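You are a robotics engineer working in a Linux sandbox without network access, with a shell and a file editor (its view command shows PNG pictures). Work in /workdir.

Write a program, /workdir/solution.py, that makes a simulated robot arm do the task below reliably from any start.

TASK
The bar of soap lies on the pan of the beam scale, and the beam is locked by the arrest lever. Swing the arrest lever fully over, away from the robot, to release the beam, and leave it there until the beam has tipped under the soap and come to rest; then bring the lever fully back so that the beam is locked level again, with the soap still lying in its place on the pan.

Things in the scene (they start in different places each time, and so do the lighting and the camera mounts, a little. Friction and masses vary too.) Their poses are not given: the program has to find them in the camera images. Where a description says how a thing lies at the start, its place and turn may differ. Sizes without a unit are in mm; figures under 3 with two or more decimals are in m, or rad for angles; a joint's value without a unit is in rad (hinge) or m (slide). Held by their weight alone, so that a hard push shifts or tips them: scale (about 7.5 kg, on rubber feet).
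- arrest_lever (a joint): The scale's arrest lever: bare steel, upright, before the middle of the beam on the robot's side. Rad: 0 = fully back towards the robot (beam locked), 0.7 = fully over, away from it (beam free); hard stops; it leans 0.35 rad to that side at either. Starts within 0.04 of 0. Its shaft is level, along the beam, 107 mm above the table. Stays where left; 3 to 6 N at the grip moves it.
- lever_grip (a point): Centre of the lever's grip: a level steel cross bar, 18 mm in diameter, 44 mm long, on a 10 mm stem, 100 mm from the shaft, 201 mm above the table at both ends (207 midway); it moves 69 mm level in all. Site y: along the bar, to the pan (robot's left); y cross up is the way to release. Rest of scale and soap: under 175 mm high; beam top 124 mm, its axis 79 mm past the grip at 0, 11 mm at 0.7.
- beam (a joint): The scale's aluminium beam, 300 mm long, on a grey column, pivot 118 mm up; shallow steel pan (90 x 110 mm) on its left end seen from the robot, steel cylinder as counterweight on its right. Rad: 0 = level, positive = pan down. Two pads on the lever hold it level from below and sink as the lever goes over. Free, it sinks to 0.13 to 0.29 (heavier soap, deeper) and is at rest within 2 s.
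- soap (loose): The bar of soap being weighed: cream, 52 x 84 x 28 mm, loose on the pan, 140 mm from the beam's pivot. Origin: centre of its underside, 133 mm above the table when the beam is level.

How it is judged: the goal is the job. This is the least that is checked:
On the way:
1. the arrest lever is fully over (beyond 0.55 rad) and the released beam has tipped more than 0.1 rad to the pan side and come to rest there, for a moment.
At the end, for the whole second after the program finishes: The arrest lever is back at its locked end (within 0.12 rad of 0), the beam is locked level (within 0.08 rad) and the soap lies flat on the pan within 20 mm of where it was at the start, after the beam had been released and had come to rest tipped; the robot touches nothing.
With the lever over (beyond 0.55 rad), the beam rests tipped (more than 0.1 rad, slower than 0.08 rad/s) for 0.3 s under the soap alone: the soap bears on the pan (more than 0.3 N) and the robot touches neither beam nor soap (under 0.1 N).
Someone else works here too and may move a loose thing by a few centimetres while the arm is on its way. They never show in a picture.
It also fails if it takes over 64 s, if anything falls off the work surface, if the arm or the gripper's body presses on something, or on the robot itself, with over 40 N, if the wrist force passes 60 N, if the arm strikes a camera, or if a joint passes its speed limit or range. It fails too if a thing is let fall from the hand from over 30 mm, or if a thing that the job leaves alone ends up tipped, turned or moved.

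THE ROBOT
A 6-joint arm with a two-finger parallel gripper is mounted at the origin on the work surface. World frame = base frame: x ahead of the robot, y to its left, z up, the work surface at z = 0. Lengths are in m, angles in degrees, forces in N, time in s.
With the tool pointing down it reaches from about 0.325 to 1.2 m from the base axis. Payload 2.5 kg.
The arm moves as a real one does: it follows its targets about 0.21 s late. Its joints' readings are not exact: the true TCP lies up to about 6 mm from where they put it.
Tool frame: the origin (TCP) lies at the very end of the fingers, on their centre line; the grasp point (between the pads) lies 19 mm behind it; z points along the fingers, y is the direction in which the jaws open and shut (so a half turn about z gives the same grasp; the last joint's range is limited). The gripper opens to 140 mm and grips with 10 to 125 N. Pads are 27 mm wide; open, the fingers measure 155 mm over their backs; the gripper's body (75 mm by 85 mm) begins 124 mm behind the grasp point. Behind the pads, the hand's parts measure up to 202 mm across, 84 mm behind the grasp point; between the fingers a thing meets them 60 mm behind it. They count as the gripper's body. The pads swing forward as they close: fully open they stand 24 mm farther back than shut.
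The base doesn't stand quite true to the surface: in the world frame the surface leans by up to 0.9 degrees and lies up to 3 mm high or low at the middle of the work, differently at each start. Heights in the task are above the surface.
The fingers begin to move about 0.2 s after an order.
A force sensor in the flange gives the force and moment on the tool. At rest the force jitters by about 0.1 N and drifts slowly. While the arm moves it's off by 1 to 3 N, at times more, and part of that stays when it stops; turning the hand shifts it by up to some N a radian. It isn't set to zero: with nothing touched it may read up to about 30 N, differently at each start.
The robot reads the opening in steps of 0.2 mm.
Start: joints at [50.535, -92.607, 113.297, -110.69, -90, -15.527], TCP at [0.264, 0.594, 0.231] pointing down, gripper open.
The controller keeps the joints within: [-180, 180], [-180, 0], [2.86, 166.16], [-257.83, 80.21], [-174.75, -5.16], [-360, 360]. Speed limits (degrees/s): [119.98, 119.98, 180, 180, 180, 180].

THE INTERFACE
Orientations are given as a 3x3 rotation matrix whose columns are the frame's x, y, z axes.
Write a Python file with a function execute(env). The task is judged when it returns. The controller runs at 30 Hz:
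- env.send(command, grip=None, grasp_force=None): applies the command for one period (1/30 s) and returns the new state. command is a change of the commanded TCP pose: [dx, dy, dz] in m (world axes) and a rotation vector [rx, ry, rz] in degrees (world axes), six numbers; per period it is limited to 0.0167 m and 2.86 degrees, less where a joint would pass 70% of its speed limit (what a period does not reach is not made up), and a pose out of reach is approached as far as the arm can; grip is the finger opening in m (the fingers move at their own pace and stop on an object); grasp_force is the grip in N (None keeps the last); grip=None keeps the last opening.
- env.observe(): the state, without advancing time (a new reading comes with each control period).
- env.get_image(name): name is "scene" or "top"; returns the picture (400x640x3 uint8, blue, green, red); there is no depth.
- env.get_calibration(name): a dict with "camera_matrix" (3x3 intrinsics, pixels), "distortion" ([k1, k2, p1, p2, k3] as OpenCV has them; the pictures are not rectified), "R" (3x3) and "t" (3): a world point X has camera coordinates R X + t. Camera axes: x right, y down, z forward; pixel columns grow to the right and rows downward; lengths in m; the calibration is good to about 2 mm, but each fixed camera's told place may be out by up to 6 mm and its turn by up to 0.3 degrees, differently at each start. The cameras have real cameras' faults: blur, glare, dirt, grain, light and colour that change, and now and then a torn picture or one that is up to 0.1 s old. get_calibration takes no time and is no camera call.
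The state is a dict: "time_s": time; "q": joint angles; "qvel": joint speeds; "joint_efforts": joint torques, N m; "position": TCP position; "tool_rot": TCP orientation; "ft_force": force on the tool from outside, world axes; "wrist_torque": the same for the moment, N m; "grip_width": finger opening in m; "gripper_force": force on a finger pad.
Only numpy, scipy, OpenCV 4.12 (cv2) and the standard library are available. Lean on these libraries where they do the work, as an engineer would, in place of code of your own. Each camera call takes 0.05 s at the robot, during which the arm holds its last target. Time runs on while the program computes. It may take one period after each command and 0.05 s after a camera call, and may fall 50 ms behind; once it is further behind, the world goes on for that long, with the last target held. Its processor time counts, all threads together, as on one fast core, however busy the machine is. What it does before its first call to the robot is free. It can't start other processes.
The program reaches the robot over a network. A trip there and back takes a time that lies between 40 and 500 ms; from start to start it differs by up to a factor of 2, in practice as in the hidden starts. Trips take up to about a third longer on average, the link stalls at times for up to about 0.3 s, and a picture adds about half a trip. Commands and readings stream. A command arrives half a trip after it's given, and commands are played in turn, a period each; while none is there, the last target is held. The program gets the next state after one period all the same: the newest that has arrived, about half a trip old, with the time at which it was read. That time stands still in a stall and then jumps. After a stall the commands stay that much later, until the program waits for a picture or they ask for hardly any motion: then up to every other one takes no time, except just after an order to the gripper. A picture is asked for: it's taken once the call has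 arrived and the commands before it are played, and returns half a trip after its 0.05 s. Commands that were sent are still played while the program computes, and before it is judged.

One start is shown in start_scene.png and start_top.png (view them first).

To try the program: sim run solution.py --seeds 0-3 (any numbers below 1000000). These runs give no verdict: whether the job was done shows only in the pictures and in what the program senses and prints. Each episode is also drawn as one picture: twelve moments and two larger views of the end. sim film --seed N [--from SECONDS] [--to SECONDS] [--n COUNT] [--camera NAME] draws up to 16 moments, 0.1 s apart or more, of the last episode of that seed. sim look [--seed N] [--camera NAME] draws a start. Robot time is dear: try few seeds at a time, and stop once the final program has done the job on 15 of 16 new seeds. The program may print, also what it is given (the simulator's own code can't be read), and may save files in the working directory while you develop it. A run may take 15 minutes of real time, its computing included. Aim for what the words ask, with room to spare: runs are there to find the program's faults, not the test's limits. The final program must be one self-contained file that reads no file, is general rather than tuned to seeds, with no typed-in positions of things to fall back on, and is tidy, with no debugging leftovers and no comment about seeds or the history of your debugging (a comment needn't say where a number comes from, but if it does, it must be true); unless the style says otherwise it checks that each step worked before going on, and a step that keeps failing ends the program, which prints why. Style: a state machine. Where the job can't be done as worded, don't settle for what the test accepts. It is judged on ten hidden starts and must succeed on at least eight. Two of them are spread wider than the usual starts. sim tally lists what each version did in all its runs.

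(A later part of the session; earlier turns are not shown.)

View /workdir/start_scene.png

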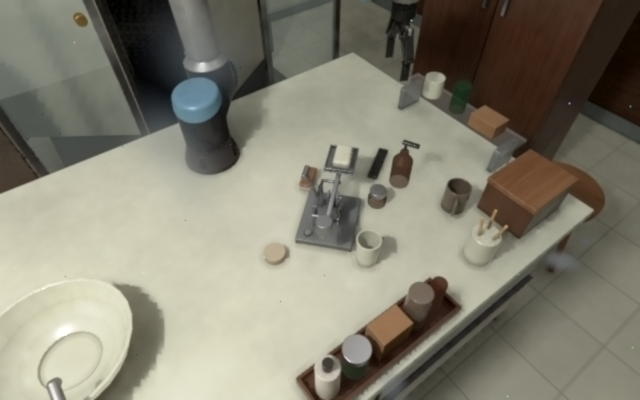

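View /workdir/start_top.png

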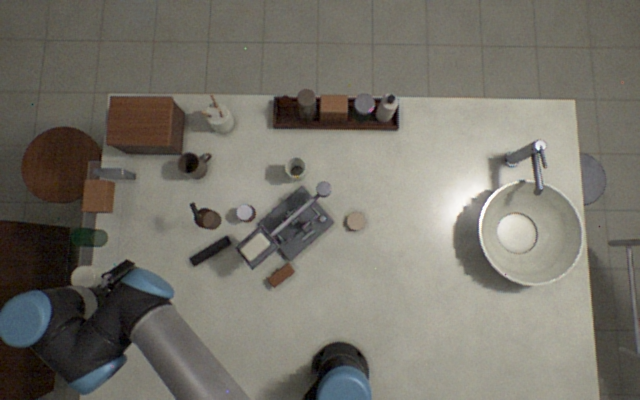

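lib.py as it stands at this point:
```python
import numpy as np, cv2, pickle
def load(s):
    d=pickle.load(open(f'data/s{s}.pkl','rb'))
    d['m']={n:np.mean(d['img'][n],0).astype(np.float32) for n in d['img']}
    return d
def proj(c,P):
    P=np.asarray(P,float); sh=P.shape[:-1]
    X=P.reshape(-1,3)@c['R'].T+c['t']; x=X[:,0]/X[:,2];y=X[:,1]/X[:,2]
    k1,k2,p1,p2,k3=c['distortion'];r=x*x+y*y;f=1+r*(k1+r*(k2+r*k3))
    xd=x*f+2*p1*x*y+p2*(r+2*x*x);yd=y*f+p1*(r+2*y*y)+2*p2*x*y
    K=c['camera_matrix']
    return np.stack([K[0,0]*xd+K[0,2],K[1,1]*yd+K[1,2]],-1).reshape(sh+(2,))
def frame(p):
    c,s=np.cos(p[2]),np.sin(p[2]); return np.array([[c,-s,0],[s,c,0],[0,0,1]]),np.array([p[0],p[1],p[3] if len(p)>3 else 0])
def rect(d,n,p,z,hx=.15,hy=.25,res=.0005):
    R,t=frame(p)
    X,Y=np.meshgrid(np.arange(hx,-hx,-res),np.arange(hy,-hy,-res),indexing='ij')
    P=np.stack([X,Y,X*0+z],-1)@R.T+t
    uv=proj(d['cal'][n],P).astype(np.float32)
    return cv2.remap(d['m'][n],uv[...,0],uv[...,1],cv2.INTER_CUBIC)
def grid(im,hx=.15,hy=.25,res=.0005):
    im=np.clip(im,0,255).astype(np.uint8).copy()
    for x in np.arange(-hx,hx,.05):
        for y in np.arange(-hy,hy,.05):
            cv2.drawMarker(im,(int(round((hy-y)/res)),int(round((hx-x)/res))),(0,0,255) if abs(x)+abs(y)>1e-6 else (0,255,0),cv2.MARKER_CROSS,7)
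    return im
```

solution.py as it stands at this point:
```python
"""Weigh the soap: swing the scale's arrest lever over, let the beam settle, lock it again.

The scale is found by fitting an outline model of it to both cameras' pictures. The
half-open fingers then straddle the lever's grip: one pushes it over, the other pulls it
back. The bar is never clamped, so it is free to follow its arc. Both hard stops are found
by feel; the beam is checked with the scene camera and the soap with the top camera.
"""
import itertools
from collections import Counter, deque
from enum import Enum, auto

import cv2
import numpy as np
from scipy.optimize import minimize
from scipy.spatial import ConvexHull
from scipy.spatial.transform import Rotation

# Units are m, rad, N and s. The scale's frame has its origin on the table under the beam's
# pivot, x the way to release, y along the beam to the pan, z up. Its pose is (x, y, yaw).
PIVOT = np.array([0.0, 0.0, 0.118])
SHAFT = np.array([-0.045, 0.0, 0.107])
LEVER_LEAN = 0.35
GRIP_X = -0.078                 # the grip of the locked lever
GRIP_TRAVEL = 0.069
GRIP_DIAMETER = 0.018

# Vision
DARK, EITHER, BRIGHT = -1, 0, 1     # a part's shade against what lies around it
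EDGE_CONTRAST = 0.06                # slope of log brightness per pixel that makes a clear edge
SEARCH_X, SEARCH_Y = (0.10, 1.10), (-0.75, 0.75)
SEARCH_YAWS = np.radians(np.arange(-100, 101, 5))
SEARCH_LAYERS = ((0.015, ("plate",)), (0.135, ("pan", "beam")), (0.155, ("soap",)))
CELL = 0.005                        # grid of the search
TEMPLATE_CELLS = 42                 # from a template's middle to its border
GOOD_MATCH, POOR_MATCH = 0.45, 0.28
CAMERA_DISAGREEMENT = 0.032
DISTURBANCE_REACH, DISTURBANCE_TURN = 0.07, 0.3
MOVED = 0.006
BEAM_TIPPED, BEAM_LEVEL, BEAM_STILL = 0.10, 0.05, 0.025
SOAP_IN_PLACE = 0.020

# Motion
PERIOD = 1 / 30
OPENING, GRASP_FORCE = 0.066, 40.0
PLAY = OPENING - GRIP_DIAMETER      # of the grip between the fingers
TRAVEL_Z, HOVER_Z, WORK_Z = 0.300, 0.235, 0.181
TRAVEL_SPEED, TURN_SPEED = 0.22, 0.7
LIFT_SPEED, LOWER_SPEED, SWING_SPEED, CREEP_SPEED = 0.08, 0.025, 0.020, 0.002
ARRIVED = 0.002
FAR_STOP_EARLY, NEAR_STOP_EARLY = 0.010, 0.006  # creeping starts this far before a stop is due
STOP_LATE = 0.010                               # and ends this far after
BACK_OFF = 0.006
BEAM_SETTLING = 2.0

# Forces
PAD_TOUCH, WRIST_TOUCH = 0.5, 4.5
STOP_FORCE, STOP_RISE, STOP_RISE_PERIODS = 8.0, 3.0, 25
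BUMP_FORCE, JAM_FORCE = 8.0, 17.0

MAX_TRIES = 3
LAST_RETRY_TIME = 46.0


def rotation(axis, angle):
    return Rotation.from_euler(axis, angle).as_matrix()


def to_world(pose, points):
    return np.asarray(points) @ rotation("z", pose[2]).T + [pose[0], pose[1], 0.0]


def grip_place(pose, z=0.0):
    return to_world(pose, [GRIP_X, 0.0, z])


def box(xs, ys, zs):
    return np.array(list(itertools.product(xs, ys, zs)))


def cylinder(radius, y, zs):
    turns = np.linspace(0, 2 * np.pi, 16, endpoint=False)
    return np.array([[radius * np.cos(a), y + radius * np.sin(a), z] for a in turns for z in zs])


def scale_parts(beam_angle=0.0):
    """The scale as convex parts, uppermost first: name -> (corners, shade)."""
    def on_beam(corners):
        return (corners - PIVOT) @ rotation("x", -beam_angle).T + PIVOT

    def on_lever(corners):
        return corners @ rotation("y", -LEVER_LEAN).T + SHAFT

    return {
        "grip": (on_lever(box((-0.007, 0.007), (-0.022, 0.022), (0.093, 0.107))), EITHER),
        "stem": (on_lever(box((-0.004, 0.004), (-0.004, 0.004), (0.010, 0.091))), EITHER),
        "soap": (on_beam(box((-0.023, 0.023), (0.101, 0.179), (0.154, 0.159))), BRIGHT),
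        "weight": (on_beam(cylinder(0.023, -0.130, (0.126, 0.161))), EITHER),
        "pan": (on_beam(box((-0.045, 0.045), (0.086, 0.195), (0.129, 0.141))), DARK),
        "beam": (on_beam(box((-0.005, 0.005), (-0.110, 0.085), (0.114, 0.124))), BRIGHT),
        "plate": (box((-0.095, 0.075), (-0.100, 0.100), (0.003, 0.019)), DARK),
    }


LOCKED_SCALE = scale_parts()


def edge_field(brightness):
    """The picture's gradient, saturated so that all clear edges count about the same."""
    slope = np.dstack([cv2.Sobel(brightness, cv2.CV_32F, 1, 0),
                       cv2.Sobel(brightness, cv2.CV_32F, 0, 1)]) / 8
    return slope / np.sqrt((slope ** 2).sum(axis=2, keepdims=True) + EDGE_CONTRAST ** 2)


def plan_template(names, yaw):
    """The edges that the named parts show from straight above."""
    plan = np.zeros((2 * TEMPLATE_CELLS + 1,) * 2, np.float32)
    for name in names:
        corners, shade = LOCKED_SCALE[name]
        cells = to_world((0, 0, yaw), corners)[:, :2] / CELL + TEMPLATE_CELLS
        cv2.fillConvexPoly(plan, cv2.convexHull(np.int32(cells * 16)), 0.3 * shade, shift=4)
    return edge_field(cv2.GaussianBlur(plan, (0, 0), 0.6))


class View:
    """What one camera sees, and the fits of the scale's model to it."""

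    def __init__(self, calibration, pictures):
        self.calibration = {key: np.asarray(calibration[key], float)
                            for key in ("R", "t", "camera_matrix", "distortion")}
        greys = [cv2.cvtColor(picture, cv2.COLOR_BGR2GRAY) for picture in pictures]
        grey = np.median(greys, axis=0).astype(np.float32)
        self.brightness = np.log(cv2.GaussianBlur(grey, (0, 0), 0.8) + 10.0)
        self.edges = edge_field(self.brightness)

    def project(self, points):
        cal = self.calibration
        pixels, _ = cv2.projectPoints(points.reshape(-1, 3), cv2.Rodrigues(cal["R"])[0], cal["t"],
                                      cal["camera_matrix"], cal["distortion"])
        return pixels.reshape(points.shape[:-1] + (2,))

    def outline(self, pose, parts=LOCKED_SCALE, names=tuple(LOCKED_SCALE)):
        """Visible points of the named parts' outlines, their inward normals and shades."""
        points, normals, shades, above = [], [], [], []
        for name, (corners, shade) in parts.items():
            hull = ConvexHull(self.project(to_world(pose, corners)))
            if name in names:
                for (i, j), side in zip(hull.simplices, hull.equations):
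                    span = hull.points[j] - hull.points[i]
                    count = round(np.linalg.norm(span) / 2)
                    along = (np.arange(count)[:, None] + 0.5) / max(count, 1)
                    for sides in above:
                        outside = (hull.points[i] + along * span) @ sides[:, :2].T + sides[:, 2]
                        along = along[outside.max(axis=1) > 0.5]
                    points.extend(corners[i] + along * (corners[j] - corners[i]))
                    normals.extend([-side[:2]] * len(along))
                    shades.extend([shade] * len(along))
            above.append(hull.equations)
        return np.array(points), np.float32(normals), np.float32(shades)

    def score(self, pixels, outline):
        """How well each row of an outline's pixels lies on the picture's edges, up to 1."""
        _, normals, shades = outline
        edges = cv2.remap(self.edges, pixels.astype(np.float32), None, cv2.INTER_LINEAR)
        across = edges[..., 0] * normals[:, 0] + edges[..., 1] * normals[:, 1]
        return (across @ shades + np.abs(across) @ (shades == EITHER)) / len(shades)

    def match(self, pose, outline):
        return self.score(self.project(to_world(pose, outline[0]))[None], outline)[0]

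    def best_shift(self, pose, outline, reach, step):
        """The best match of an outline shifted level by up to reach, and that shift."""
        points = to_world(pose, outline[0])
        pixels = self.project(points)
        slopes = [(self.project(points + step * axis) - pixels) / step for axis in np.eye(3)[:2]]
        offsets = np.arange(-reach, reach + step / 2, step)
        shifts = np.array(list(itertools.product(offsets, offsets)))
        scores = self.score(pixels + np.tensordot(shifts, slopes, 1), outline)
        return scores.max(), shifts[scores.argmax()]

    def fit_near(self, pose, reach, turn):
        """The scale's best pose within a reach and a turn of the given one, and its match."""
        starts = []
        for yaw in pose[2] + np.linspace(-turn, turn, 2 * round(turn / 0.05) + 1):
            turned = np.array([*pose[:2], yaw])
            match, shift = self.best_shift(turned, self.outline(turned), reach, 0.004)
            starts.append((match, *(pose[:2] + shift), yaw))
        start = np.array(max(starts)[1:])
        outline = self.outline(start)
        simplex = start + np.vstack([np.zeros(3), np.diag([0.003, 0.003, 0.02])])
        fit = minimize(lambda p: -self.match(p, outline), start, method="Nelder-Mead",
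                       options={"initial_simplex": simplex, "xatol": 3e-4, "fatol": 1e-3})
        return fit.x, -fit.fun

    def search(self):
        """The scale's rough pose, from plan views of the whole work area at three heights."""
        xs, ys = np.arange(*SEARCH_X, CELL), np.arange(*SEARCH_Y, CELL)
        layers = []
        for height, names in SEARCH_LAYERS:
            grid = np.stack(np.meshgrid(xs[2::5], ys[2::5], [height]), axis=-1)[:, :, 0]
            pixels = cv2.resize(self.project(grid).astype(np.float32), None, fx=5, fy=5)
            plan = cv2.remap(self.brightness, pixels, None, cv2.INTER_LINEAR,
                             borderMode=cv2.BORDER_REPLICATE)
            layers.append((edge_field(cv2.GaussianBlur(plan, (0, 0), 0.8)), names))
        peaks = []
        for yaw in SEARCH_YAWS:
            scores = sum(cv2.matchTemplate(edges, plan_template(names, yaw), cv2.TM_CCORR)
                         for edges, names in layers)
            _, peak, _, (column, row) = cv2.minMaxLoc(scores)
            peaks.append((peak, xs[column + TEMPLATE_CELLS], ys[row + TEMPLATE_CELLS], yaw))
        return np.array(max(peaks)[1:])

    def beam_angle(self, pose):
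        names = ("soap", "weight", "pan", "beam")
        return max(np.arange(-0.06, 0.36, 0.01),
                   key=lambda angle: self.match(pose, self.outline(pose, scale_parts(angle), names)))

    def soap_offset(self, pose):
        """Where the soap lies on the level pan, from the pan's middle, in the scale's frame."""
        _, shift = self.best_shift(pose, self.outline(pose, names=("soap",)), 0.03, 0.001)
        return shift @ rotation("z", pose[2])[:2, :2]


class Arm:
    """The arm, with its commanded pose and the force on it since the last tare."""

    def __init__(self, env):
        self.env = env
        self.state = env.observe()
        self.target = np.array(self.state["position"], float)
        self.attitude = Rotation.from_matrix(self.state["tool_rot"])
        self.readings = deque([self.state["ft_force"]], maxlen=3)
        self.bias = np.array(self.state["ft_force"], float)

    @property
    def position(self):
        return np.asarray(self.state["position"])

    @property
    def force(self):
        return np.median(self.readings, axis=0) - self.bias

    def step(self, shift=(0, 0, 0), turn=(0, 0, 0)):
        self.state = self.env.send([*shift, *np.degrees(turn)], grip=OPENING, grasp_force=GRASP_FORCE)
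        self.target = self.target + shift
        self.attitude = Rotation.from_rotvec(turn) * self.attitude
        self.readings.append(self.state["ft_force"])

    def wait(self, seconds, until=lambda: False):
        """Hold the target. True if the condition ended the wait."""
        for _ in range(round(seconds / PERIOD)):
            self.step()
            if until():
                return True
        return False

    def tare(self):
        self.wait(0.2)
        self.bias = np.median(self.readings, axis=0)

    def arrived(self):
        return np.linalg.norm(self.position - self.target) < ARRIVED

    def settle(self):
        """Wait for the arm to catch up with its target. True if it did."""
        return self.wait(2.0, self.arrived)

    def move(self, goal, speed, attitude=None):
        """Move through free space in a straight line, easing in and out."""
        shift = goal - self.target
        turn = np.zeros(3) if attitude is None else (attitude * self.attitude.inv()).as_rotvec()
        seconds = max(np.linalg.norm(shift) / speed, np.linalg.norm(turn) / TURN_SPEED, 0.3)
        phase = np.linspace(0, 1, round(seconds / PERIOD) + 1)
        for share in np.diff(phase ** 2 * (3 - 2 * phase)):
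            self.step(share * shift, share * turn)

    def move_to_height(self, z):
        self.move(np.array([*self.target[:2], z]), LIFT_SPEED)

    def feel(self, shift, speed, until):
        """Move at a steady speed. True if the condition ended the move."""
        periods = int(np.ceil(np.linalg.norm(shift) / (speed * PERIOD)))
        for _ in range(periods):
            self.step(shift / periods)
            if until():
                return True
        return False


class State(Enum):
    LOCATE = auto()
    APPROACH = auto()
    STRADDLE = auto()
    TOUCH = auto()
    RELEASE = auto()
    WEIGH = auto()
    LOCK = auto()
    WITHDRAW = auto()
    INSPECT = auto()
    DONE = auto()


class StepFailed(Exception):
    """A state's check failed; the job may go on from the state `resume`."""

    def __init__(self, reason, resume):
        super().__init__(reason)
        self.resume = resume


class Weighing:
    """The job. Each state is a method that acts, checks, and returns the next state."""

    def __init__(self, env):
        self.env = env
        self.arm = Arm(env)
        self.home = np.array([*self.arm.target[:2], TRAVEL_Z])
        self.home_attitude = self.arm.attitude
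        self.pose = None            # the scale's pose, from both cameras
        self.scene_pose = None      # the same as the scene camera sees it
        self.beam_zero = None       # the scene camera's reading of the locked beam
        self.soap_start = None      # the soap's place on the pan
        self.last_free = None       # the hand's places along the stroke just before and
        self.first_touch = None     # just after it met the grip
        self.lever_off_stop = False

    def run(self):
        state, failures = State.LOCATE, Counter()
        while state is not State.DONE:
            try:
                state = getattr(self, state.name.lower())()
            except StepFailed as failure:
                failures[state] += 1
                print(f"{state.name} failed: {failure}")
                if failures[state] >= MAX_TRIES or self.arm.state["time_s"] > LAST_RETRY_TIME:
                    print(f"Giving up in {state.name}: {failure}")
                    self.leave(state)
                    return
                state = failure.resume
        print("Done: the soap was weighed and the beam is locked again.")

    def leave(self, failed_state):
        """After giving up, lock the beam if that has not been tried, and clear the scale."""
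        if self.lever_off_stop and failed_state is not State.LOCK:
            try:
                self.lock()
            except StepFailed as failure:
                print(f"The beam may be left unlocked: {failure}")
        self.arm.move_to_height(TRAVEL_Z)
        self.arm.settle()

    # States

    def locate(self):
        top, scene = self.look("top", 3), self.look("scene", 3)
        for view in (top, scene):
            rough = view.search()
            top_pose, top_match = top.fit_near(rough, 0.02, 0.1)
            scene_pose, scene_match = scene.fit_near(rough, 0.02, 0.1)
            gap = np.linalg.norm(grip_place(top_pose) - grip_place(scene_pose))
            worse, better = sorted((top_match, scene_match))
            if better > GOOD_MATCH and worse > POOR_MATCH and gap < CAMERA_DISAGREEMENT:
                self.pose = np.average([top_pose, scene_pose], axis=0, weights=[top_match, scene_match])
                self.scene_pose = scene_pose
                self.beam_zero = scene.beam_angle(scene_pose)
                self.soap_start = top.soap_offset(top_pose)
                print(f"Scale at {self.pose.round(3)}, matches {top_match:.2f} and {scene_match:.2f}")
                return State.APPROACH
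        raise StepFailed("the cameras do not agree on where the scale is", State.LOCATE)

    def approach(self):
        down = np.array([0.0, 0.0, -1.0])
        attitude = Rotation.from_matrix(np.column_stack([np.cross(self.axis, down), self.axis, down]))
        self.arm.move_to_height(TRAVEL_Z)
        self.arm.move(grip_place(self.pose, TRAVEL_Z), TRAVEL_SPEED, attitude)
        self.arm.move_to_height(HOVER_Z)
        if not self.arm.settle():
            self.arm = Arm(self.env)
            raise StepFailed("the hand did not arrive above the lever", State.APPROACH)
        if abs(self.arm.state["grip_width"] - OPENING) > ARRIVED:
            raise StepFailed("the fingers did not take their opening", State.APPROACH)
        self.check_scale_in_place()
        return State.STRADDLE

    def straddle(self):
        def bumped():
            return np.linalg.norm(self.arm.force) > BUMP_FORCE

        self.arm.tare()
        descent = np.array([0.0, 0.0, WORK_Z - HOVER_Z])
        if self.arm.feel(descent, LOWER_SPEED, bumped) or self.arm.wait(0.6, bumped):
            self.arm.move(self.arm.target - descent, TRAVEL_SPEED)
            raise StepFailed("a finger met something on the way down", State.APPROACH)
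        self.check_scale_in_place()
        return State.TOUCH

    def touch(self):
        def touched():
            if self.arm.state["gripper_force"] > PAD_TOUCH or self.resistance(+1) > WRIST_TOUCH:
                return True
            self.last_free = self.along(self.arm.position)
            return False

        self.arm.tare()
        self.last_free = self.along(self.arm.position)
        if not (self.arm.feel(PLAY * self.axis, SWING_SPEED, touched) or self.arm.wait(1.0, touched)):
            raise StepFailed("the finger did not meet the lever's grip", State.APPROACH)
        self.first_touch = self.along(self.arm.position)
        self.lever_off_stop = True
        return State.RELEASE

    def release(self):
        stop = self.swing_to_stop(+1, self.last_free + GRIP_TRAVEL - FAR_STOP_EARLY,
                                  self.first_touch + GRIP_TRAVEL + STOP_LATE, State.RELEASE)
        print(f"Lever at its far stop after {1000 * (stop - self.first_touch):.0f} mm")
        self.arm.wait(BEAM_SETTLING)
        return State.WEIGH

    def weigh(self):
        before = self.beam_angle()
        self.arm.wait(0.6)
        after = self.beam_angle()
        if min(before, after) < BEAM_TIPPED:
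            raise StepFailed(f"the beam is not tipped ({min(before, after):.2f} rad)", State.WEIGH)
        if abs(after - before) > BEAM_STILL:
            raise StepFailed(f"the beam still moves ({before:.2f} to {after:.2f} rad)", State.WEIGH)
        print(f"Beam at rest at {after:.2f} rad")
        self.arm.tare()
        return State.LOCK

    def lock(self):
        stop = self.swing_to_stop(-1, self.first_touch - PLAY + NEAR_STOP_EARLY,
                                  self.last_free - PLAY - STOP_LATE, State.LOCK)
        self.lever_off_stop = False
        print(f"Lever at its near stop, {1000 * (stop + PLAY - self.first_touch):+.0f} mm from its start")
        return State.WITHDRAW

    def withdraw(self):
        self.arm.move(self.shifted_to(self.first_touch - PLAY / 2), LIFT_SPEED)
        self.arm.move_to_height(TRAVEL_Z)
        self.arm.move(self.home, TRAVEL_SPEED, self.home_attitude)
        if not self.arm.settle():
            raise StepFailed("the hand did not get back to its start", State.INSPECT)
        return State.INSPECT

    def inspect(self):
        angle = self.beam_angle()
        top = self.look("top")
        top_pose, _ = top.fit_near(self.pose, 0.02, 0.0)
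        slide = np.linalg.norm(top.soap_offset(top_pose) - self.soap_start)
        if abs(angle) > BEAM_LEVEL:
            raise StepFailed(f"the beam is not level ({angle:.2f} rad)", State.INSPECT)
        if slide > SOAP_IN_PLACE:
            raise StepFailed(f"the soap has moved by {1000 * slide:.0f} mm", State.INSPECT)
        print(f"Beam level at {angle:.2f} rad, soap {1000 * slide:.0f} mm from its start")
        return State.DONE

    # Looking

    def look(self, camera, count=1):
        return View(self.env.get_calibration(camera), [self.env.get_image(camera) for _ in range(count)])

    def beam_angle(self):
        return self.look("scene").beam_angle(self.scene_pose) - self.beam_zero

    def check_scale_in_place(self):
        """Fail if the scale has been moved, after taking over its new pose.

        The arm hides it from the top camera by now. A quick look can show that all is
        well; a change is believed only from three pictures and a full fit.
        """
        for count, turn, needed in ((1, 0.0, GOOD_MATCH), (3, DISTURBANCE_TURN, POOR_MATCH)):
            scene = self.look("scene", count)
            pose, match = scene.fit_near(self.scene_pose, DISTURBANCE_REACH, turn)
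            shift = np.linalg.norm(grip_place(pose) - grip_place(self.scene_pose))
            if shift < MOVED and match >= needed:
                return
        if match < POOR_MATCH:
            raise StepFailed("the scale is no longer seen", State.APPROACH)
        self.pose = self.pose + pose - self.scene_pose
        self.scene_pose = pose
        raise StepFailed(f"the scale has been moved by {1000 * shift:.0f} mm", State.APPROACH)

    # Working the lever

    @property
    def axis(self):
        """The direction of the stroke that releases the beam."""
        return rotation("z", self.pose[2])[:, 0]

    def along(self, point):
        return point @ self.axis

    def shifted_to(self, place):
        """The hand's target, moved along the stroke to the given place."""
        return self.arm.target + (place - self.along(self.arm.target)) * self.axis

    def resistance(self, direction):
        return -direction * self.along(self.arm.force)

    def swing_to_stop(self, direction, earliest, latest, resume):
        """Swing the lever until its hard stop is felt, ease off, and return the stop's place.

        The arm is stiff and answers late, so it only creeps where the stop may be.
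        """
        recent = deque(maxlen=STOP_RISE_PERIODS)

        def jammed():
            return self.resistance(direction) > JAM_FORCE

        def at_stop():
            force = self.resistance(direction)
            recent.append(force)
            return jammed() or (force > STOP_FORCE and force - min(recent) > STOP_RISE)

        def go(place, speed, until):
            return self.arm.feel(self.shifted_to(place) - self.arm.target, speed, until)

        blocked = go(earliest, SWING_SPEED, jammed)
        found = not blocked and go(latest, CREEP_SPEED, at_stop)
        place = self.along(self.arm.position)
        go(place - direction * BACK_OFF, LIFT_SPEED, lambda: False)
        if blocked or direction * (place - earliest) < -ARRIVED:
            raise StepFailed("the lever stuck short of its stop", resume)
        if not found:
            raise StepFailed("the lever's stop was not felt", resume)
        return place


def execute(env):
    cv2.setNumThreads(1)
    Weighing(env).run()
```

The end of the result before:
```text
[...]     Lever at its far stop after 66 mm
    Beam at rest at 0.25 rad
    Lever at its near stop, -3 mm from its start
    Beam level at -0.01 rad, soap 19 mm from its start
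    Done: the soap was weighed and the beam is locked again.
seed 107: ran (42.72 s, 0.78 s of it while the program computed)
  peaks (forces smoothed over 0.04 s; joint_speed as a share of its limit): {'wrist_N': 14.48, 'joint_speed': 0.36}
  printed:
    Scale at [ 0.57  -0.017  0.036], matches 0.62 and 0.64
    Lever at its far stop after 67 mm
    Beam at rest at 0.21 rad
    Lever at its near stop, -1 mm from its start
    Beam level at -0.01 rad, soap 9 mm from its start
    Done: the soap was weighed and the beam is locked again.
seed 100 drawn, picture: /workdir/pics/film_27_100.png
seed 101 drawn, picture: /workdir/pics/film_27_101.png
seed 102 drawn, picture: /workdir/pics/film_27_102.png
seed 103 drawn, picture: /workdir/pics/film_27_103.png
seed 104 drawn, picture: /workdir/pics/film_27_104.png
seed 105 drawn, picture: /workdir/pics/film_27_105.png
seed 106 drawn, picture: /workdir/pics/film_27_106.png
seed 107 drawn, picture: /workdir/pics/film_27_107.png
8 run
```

```bash
cd /workdir; cat solution.py devtail.py > dev.py; sim run dev.py --seeds 106 | tee o.txt; h=$(grep -A1 printed o.txt | tail -1 | tr -d ' '); cat > sv2.py <<'E'
import sys,pickle
from solution import *
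T=[]
for h in sys.argv[1:]:
  d=pickle.load(open(f'runs/{h}.pkl','rb'));r=[]
  for n in('top','scene'):
    sc=[i[2] for i in d['imgs'] if i[0]==n]
    for g in (sc[:3],sc[-1:]):
        v=View(d['cal'][n],g);p,m=v.fit_near(d['pose'],.02,0);print(h,n,p.round(4),round(m,2),v.soap_offset(p).round(3))
        u,w=v.project(to_world(d['pose'],[[0,.14,.135]]))[0].astype(int)
        r.append(cv2.resize(np.median(g,0).astype(np.uint8)[w-30:w+30,u-30:u+30],None,fx=8,fy=8,interpolation=cv2.INTER_CUBIC))
  T.append(np.hstack(r))
cv2.imwrite('z.png',np.vstack(T))
E
python3 sv2.py $h
```

View /workdir/z.png

```text
seed 106: ran (43.59 s, 0.78 s of it while the program computed)
  peaks (forces smoothed over 0.04 s; joint_speed as a share of its limit): {'wrist_N': 18.09, 'joint_speed': 0.32}
  printed:
    aef350
    Scale at [0.577 0.125 0.046], matches 0.69 and 0.70
    Lever at its far stop after 66 mm
    Beam at rest at 0.25 rad
    Lever at its near stop, -3 mm from its start
    Beam level at -0.01 rad, soap 19 mm from its start
    Done: the soap was weighed and the beam is locked again.
    touch err -0.4 bracket 0.6
seed 106 drawn, picture: /workdir/pics/film_28_106.png
1 run
aef350 top [0.5794 0.1226 0.048 ] 0.69 [-0.004  0.002]
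aef350 top [0.5799 0.113  0.0466] 0.59 [-0.004  0.021]
aef350 scene [0.575  0.1277 0.0465] 0.7 [-0.002 -0.001]
aef350 scene [0.5752 0.1279 0.052 ] 0.65 [-0.002  0.012]
```

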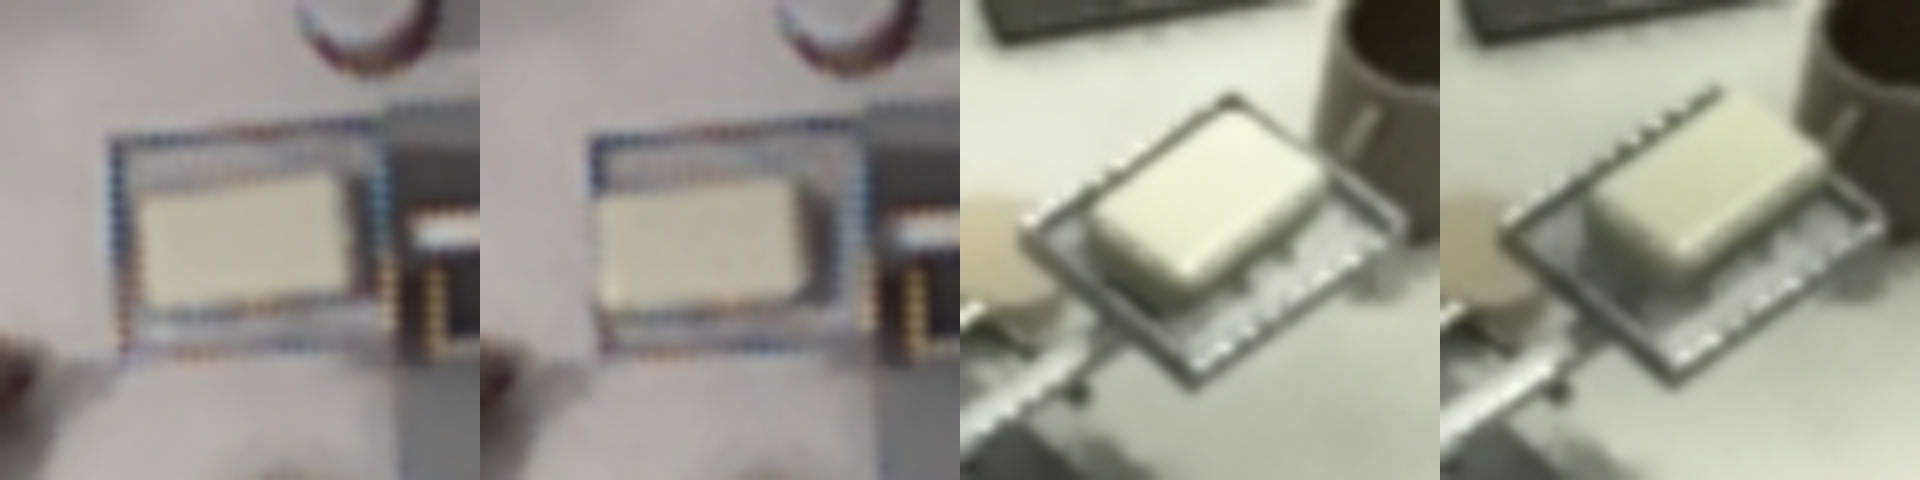

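```bash
cd /workdir; python3 - <<'E'
import pickle,glob
from solution import *
d=pickle.load(open('runs/aef350.pkl','rb'))
sc=[i[2] for i in d['imgs'] if i[0]=='top']
p=np.array([.5794,.1226,.048])
for g in(sc[:3],sc[-1:]):
    v=View(d['cal']['top'],g)
    for n in list(LOCKED_SCALE)+[None]:
        o=v.outline(p,names=(n,)) if n else v.outline(p)
        print(n,len(o[0]),np.round([float(v.match(p+[0,y,0],o)) for y in np.arange(-.014,.0141,.002)],2))
for f in glob.glob('runs/*.pkl'):
    d=pickle.load(open(f,'rb'));sc=[i[2] for i in d['imgs'] if i[0]=='top']
    if len(sc)>3:
        a,b=[View(d['cal']['top'],g).fit_near(d['pose'],.02,.1) for g in (sc[:3],sc[-1:])]
        print(f,((a[0]-b[0])*[1e3,1e3,57]).round(1),a[1],b[1])
E
```

```text
grip 21 [0.53 0.54 0.53 0.54 0.56 0.58 0.63 0.67 0.66 0.65 0.62 0.61 0.59 0.57
 0.54]
stem 5 [0.28 0.31 0.37 0.42 0.43 0.37 0.34 0.53 0.64 0.57 0.43 0.36 0.29 0.28
 0.29]
soap 40 [0.35 0.24 0.17 0.21 0.37 0.51 0.58 0.62 0.64 0.63 0.59 0.46 0.26 0.11
 0.06]
weight 18 [0.23 0.25 0.29 0.32 0.39 0.53 0.65 0.73 0.74 0.7  0.64 0.52 0.46 0.42
 0.4 ]
pan 62 [0.3  0.32 0.33 0.32 0.28 0.3  0.39 0.41 0.41 0.44 0.49 0.5  0.44 0.35
 0.29]
beam 61 [0.86 0.87 0.88 0.89 0.9  0.9  0.91 0.91 0.91 0.9  0.89 0.88 0.88 0.87
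 0.85]
plate 89 [0.64 0.68 0.71 0.73 0.75 0.77 0.78 0.76 0.71 0.65 0.58 0.54 0.51 0.51
 0.52]
None 296 [0.53 0.54 0.55 0.56 0.59 0.63 0.67 0.69 0.68 0.66 0.63 0.59 0.54 0.49
 0.47]
grip 21 [0.39 0.39 0.38 0.37 0.36 0.37 0.41 0.45 0.44 0.4  0.35 0.37 0.39 0.39
 0.38]
stem 5 [0.24 0.32 0.42 0.48 0.52 0.48 0.38 0.62 0.78 0.74 0.59 0.42 0.34 0.36
 0.37]
soap 40 [0.43 0.42 0.37 0.27 0.2  0.18 0.18 0.19 0.26 0.39 0.48 0.54 0.56 0.54
 0.49]
weight 18 [0.24 0.26 0.3  0.34 0.43 0.58 0.69 0.75 0.75 0.7  0.64 0.54 0.47 0.45
 0.39]
pan 62 [0.39 0.44 0.45 0.43 0.36 0.3  0.29 0.28 0.31 0.33 0.34 0.36 0.42 0.48
 0.5 ]
beam 61 [0.86 0.87 0.87 0.88 0.89 0.9  0.9  0.91 0.91 0.91 0.9  0.89 0.89 0.88
 0.87]
plate 89 [0.63 0.68 0.71 0.73 0.75 0.77 0.78 0.77 0.72 0.66 0.59 0.55 0.52 0.51
 0.52]
None 296 [0.55 0.58 0.59 0.58 0.57 0.57 0.58 0.59 0.59 0.59 0.57 0.56 0.57 0.57
 0.56]
runs/aef350.pkl [-0.5  9.6  0.1] 0.6860012412071228 0.5907444953918457
runs/505fd8.pkl [0.1 0.2 0. ] 0.7429042458534241 0.7457629442214966
runs/da34e4.pkl [ 0.1 -0.4  0.5] 0.7401524186134338 0.7196725606918335
runs/7f56e3.pkl [-0.5 -0.4 -0.2] 0.5579296350479126 0.5160278081893921
runs/1753df.pkl [ 0.1 -0.1  0.1] 0.7119590640068054 0.7174983024597168
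runs/f7a34f.pkl [-0.9 -1.  -0.3] 0.7507427930831909 0.700695812702179
```

```bash
cd /workdir; python3 - <<'E'
s=open('solution.py').read()
def R(a,b):
    global s
    assert s.count(a)==1,a
    s=s.replace(a,b)
R('''        top = self.look("top")
        top_pose, _ = top.fit_near(self.pose, 0.02, 0.0)
        slide = np.linalg.norm(top.soap_offset(top_pose) - self.soap_start)
''','''        slide = np.linalg.norm(self.look("top").soap_offset(self.top_pose) - self.soap_start)
''')
R("                self.scene_pose = scene_pose\n","                self.top_pose, self.scene_pose = top_pose, scene_pose\n")
R("        self.scene_pose = None      # the same as the scene camera sees it\n","        self.top_pose = None        # the same as each camera sees it\n        self.scene_pose = None\n")
R("        self.pose = self.pose + pose - self.scene_pose\n        self.scene_pose = pose\n","        change = pose - self.scene_pose\n        self.pose, self.top_pose, self.scene_pose = self.pose + change, self.top_pose + change, pose\n")
open('solution.py','w').write(s)
E
sim run solution.py --seeds 200-207
```

```text
seed 200: ran (43.2 s, 0.69 s of it while the program computed)
  peaks (forces smoothed over 0.04 s; joint_speed as a share of its limit): {'wrist_N': 12.65, 'joint_speed': 0.33}
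  printed:
    Scale at [ 0.587  0.064 -0.028], matches 0.70 and 0.74
    Lever at its far stop after 66 mm
    Beam at rest at 0.22 rad
    Lever at its near stop, -2 mm from its start
    Beam level at -0.01 rad, soap 9 mm from its start
    Done: the soap was weighed and the beam is locked again.
seed 201: ran (42.15 s, 0.93 s of it while the program computed)
  peaks (forces smoothed over 0.04 s; joint_speed as a share of its limit): {'wrist_N': 16.24, 'joint_speed': 0.35}
  printed:
    Scale at [ 0.541  0.046 -0.088], matches 0.72 and 0.74
    Lever at its far stop after 68 mm
    Beam at rest at 0.20 rad
    Lever at its near stop, -2 mm from its start
    Beam level at -0.01 rad, soap 1 mm from its start
    Done: the soap was weighed and the beam is locked again.
seed 202: ran (42.13 s, 0.78 s of it while the program computed)
  peaks (forces smoothed over 0.04 s; joint_speed as a share of its limit): {'wrist_N': 18.31, 'joint_speed': 0.34}
  printed:
    Scale at [ 0.519  0.104 -0.163], matches 0.73 and 0.58
    Lever at its far stop after 68 mm
    Beam at rest at 0.19 rad
    Lever at its near stop, -2 mm from its start
    Beam level at 0.00 rad, soap 0 mm from its start
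    Done: the soap was weighed and the beam is locked again.
seed 203: ran (39.73 s, 0.67 s of it while the program computed)
  peaks (forces smoothed over 0.04 s; joint_speed as a share of its limit): {'wrist_N': 11.48, 'joint_speed': 0.33}
  printed:
    Scale at [ 0.587 -0.    -0.513], matches 0.72 and 0.56
    Lever at its far stop after 63 mm
    Beam at rest at 0.26 rad
    Lever at its near stop, -4 mm from its start
    Beam level at -0.01 rad, soap 6 mm from its start
    Done: the soap was weighed and the beam is locked again.
seed 204: ran (42.42 s, 0.76 s of it while the program computed)
  peaks (forces smoothed over 0.04 s; joint_speed as a share of its limit): {'wrist_N': 12.7, 'joint_speed': 0.33}
  printed:
    Scale at [0.603 0.055 0.047], matches 0.67 and 0.76
    Lever at its far stop after 67 mm
    Beam at rest at 0.16 rad
    Lever at its near stop, -0 mm from its start
    Beam level at 0.00 rad, soap 0 mm from its start
    Done: the soap was weighed and the beam is locked again.
seed 205: ran (43.35 s, 0.79 s of it while the program computed)
  peaks (forces smoothed over 0.04 s; joint_speed as a share of its limit): {'wrist_N': 15.34, 'joint_speed': 0.39}
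  printed:
    Scale at [ 0.556 -0.187 -0.355], matches 0.75 and 0.68
    Lever at its far stop after 67 mm
    Beam at rest at 0.27 rad
    Lever at its near stop, -3 mm from its start
    Beam level at -0.01 rad, soap 11 mm from its start
    Done: the soap was weighed and the beam is locked again.
seed 206: ran (43.3 s, 0.59 s of it while the program computed)
  peaks (forces smoothed over 0.04 s; joint_speed as a share of its limit): {'wrist_N': 16.64, 'joint_speed': 0.33}
  printed:
    Scale at [ 0.628 -0.008 -0.068], matches 0.70 and 0.74
    Lever at its far stop after 66 mm
    Beam at rest at 0.16 rad
    Lever at its near stop, -3 mm from its start
    Beam level at -0.02 rad, soap 1 mm from its start
    Done: the soap was weighed and the beam is locked again.
seed 207: ran (40.36 s, 0.66 s of it while the program computed)
  peaks (forces smoothed over 0.04 s; joint_speed as a share of its limit): {'wrist_N': 12.55, 'joint_speed': 0.4}
  printed:
    Scale at [ 0.498 -0.037  0.325], matches 0.63 and 0.64
    Lever at its far stop after 64 mm
    Beam at rest at 0.13 rad
    Lever at its near stop, -2 mm from its start
    Beam level at -0.01 rad, soap 1 mm from its start
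    Done: the soap was weighed and the beam is locked again.
seed 200 drawn, picture: /workdir/pics/film_36_200.png
seed 201 drawn, picture: /workdir/pics/film_36_201.png
seed 202 drawn, picture: /workdir/pics/film_36_202.png
seed 203 drawn, picture: /workdir/pics/film_36_203.png
seed 204 drawn, picture: /workdir/pics/film_36_204.png
seed 205 drawn, picture: /workdir/pics/film_36_205.png
seed 206 drawn, picture: /workdir/pics/film_36_206.png
seed 207 drawn, picture: /workdir/pics/film_36_207.png
8 run
```

```bash
cd /workdir; sim run solution.py --seeds 208-215
```

View /workdir/pics/film_36_205.png

```text
seed 208: ran (41.82 s, 0.78 s of it while the program computed)
  peaks (forces smoothed over 0.04 s; joint_speed as a share of its limit): {'wrist_N': 12.77, 'joint_speed': 0.37}
  printed:
    Scale at [0.554 0.101 0.39 ], matches 0.71 and 0.65
    Lever at its far stop after 67 mm
    Beam at rest at 0.24 rad
    Lever at its near stop, -1 mm from its start
    Beam level at -0.01 rad, soap 6 mm from its start
    Done: the soap was weighed and the beam is locked again.
seed 209: ran (43.7 s, 0.99 s of it while the program computed)
  peaks (forces smoothed over 0.04 s; joint_speed as a share of its limit): {'wrist_N': 12.67, 'joint_speed': 0.35}
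  printed:
    Scale at [ 0.597 -0.078 -0.308], matches 0.50 and 0.45
    Lever at its far stop after 67 mm
    Beam at rest at 0.23 rad
    Lever at its near stop, -0 mm from its start
    Beam level at 0.00 rad, soap 7 mm from its start
    Done: the soap was weighed and the beam is locked again.
seed 210: ran (43.76 s, 0.79 s of it while the program computed)
  peaks (forces smoothed over 0.04 s; joint_speed as a share of its limit): {'wrist_N': 17.85, 'joint_speed': 0.33}
  printed:
    Scale at [ 0.562  0.079 -0.289], matches 0.63 and 0.70
    Lever at its far stop after 68 mm
    Beam at rest at 0.17 rad
    Lever at its near stop, -1 mm from its start
    Beam level at -0.01 rad, soap 1 mm from its start
    Done: the soap was weighed and the beam is locked again.
seed 211: ran (45.28 s, 0.71 s of it while the program computed)
  peaks (forces smoothed over 0.04 s; joint_speed as a share of its limit): {'wrist_N': 19.37, 'joint_speed': 0.38}
  printed:
    Scale at [ 0.538 -0.071 -0.342], matches 0.56 and 0.73
    Lever at its far stop after 68 mm
    Beam at rest at 0.16 rad
    Lever at its near stop, -2 mm from its start
    Beam level at 0.00 rad, soap 0 mm from its start
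    Done: the soap was weighed and the beam is locked again.
seed 212: ran (40.89 s, 0.84 s of it while the program computed)
  peaks (forces smoothed over 0.04 s; joint_speed as a share of its limit): {'wrist_N': 12.6, 'joint_speed': 0.33}
  printed:
    Scale at [0.61  0.018 0.197], matches 0.63 and 0.67
    Lever at its far stop after 67 mm
    Beam at rest at 0.19 rad
    Lever at its near stop, +0 mm from its start
    Beam level at -0.01 rad, soap 0 mm from its start
    Done: the soap was weighed and the beam is locked again.
seed 213: ran (40.7 s, 0.75 s of it while the program computed)
  peaks (forces smoothed over 0.04 s; joint_speed as a share of its limit): {'wrist_N': 12.43, 'joint_speed': 0.35}
  printed:
    Scale at [0.504 0.132 0.184], matches 0.61 and 0.65
    Lever at its far stop after 67 mm
    Beam at rest at 0.14 rad
    Lever at its near stop, -1 mm from its start
    Beam level at -0.01 rad, soap 1 mm from its start
    Done: the soap was weighed and the beam is locked again.
seed 214: ran (42.9 s, 0.68 s of it while the program computed)
  peaks (forces smoothed over 0.04 s; joint_speed as a share of its limit): {'wrist_N': 13.47, 'joint_speed': 0.4}
  printed:
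    Scale at [0.524 0.058 0.505], matches 0.75 and 0.66
    Lever at its far stop after 68 mm
    Beam at rest at 0.21 rad
    Lever at its near stop, -1 mm from its start
    Beam level at 0.00 rad, soap 4 mm from its start
    Done: the soap was weighed and the beam is locked again.
seed 215: ran (44.12 s, 0.92 s of it while the program computed)
  peaks (forces smoothed over 0.04 s; joint_speed as a share of its limit): {'wrist_N': 11.52, 'joint_speed': 0.4}
  printed:
    Scale at [ 0.556 -0.173  0.253], matches 0.68 and 0.72
    Lever at its far stop after 65 mm
    Beam at rest at 0.20 rad
    Lever at its near stop, -2 mm from its start
    Beam level at -0.01 rad, soap 11 mm from its start
    Done: the soap was weighed and the beam is locked again.
seed 208 drawn, picture: /workdir/pics/film_44_208.png
seed 209 drawn, picture: /workdir/pics/film_44_209.png
seed 210 drawn, picture: /workdir/pics/film_44_210.png
seed 211 drawn, picture: /workdir/pics/film_44_211.png
seed 212 drawn, picture: /workdir/pics/film_44_212.png
seed 213 drawn, picture: /workdir/pics/film_44_213.png
seed 214 drawn, picture: /workdir/pics/film_44_214.png
seed 215 drawn, picture: /workdir/pics/film_44_215.png
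8 run
```

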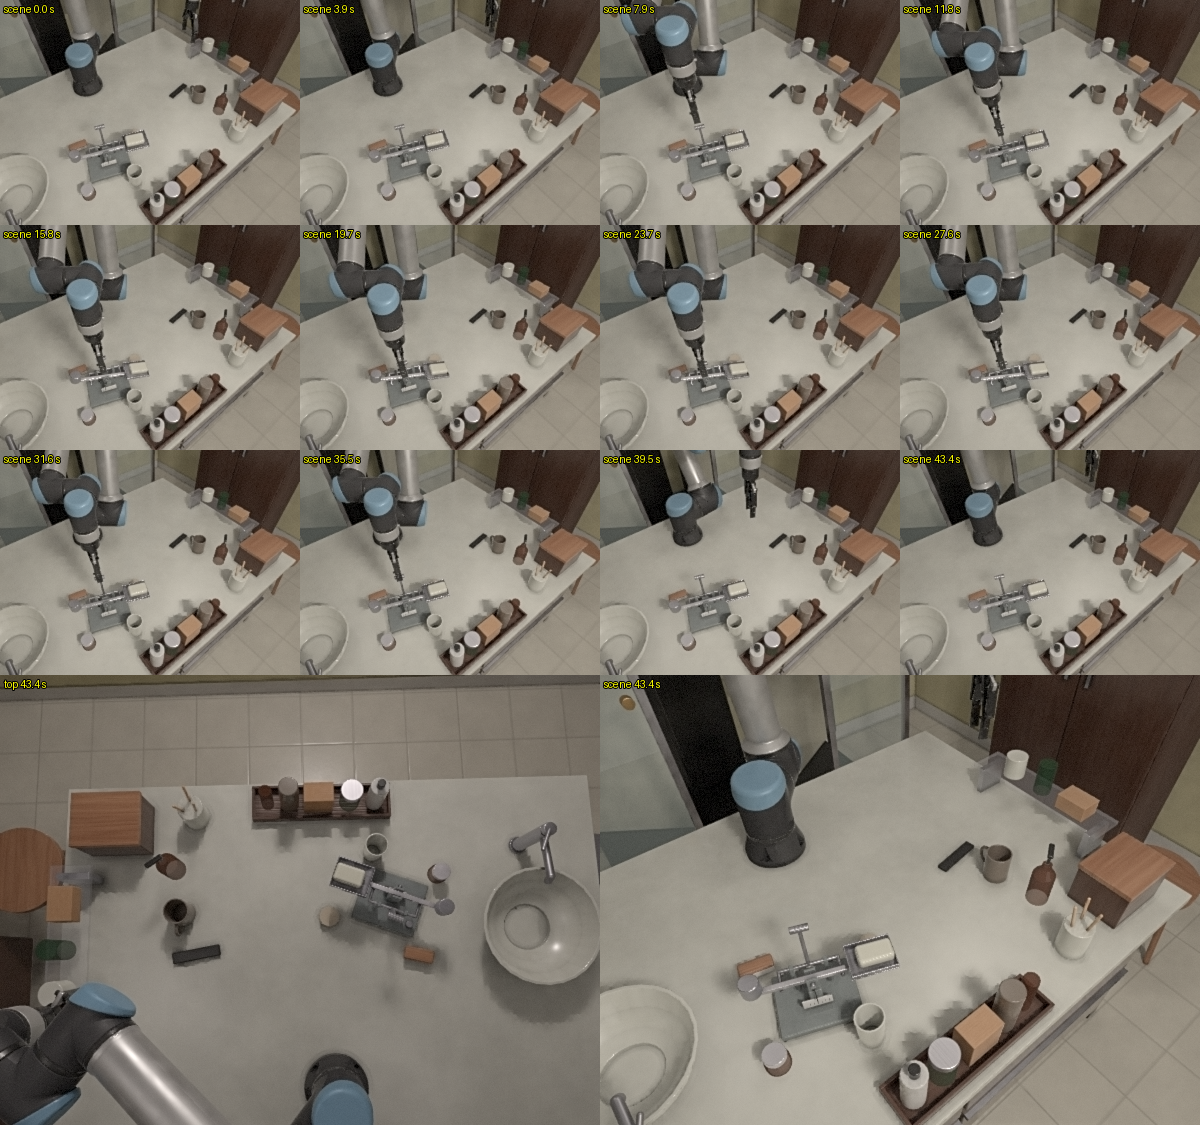

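```bash
cd /workdir; python3 - <<'E'
from solution import *
from lib import load
cv2.setNumThreads(1)
rng=np.random.default_rng(0);out=[]
for s in range(8):
    d=load(s);V={n:View(d['cal'][n],d['img'][n][:3]) for n in d['cal']};p=V['top'].fit_near(V['top'].search(),.02,.1)[0]
    for k in range(50):
        r=p+rng.uniform(-1,1,3)*[.1,.12,.4] if k%2 else rng.uniform([.31,-.5,-1.7],[.89,.5,1.7])
        a,b=[V[n].fit_near(r,.02,.1) for n in('top','scene')]
        e=np.linalg.norm(grip_place((a[0]+b[0])/2)-grip_place(p))
        if e>.02 and np.linalg.norm(grip_place(a[0])-grip_place(b[0]))<.032: out.append((max(a[1],b[1]),min(a[1],b[1]),e,np.linalg.norm((a[0]-p)[:2]),(a[0]-p)[2]))
print(len(out));print(np.round(sorted(out)[-15:],2))
E
sim tally | tail -30
```

View /workdir/pics/film_44_209.png

```text
221
[[ 0.3   0.15  0.06  0.07 -0.03]
 [ 0.31  0.27  0.06  0.07 -0.  ]
 [ 0.31  0.2   0.06  0.07 -0.18]
 [ 0.31  0.28  0.06  0.07 -0.02]
 [ 0.31  0.23  0.05  0.05  0.33]
 [ 0.32  0.29  0.06  0.07  0.02]
 [ 0.32  0.3   0.09  0.09  0.06]
 [ 0.33  0.28  0.06  0.06 -0.03]
 [ 0.33  0.31  0.05  0.06 -0.03]
 [ 0.34  0.24  0.09  0.09  0.03]
 [ 0.36  0.28  0.05  0.06 -0.03]
 [ 0.36  0.36  0.02  0.02  0.1 ]
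 [ 0.37  0.32  0.02  0.02  0.12]
 [ 0.43  0.23  0.03  0.02  0.01]
 [ 0.45  0.23  0.03  0.03 -0.  ]]
version 1, grab.py: 8 runs, on seeds 0-7; peak wrist force 0 N, highest fall 0 mm, largest shift of a thing to be left alone 0 mm
version 2, exp_full.py: 2 runs, on seeds 1-2; peak wrist force 33 N, highest fall 0 mm, largest shift of a thing to be left alone 8 mm
version 3, dev.py: 4 runs, on seeds 0-3; peak wrist force 18 N, highest fall 0 mm, largest shift of a thing to be left alone 10 mm
version 4, dev_moved.py: 1 runs, on seeds 0; peak wrist force 11 N, highest fall 0 mm, largest shift of a thing to be left alone 7 mm
version 5, dev.py: 4 runs, on seeds 4-7; peak wrist force 14 N, highest fall 0 mm, largest shift of a thing to be left alone 10 mm
version 6, solution.py: 8 runs, on seeds 100-107; peak wrist force 18 N, highest fall 0 mm, largest shift of a thing to be left alone 14 mm
version 7, dev.py: 1 runs, on seeds 106; peak wrist force 18 N, highest fall 0 mm, largest shift of a thing to be left alone 11 mm
version 8, solution.py as it stands: 16 runs, on seeds 200-215; peak wrist force 19 N, highest fall 0 mm, largest shift of a thing to be left alone 13 mm
```

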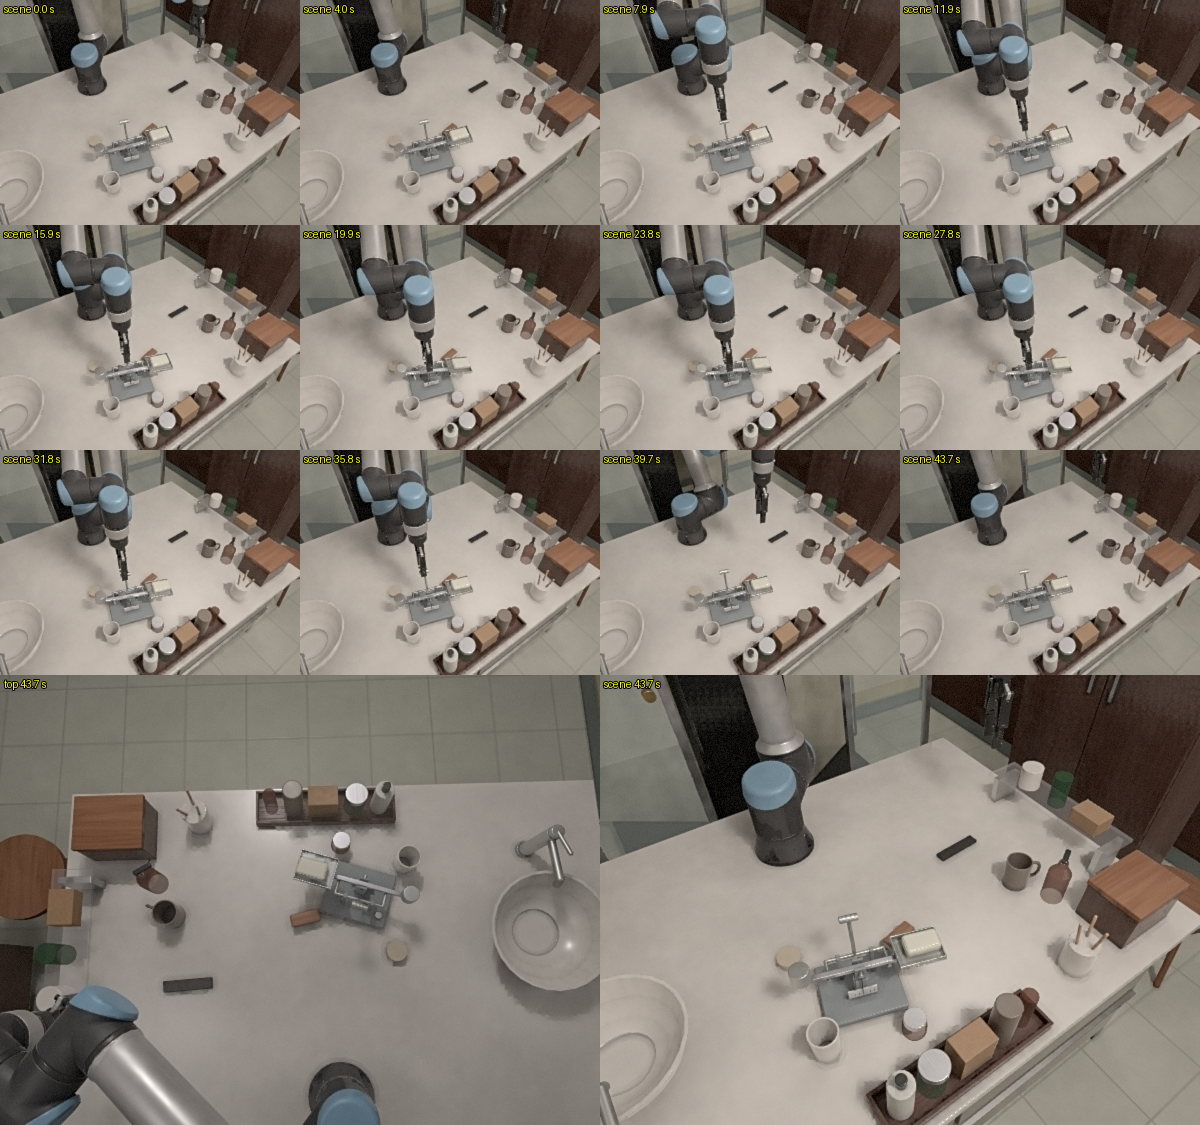

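```bash
cd /workdir; sed 's/0.08, 0.025, 0.020, 0.002/0.08, 0.025, 0.006, 0.002/' solution.py > slow.py; sim run slow.py --seeds 215 | grep -v drawn; (cat solution.py; echo "# control") > ctl.py; sim run ctl.py --seeds 211 | grep -v drawn; sim tally | tail -3
```

```text
seed 215: ran (63.12 s, 0.68 s of it while the program computed)
  peaks (forces smoothed over 0.04 s; joint_speed as a share of its limit): {'wrist_N': 11.48, 'joint_speed': 0.4}
  printed:
    Scale at [ 0.556 -0.173  0.253], matches 0.68 and 0.72
    Lever at its far stop after 66 mm
    Beam at rest at 0.20 rad
    Lever at its near stop, -1 mm from its start
    Beam level at -0.01 rad, soap 11 mm from its start
    Done: the soap was weighed and the beam is locked again.
1 run
seed 211: ran (45.32 s, 0.76 s of it while the program computed)
  peaks (forces smoothed over 0.04 s; joint_speed as a share of its limit): {'wrist_N': 19.37, 'joint_speed': 0.38}
  printed:
    Scale at [ 0.538 -0.071 -0.342], matches 0.56 and 0.73
    Lever at its far stop after 68 mm
    Beam at rest at 0.16 rad
    Lever at its near stop, -2 mm from its start
    Beam level at 0.00 rad, soap 0 mm from its start
    Done: the soap was weighed and the beam is locked again.
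1 run
version 8, solution.py as it stands: 16 runs, on seeds 200-215; peak wrist force 19 N, highest fall 0 mm, largest shift of a thing to be left alone 13 mm
version 9, slow.py: 1 runs, on seeds 215; peak wrist force 12 N, highest fall 0 mm, largest shift of a thing to be left alone 13 mm
version 10, ctl.py: 1 runs, on seeds 211; peak wrist force 19 N, highest fall 0 mm, largest shift of a thing to be left alone 1 mm
```

```bash
cd /workdir; mkdir -p dev; mv ctl.py slow.py dev.py dev_moved.py devtail.py dims.py exp* grab.py lib.py off.py pl.py sv*.py tb.py ts.py tv.py vision.py o.txt z*.png data runs dev/; rm -rf __pycache__; ls; sim tally | grep stands; grep -nE "seed|open\(|pickle" solution.py; wc -l solution.py
```

```text
dev
pics
solution.py
start_scene.png
start_top.png
version 8, solution.py as it stands: 16 runs, on seeds 200-215; peak wrist force 19 N, highest fall 0 mm, largest shift of a thing to be left alone 13 mm
530 solution.py
```

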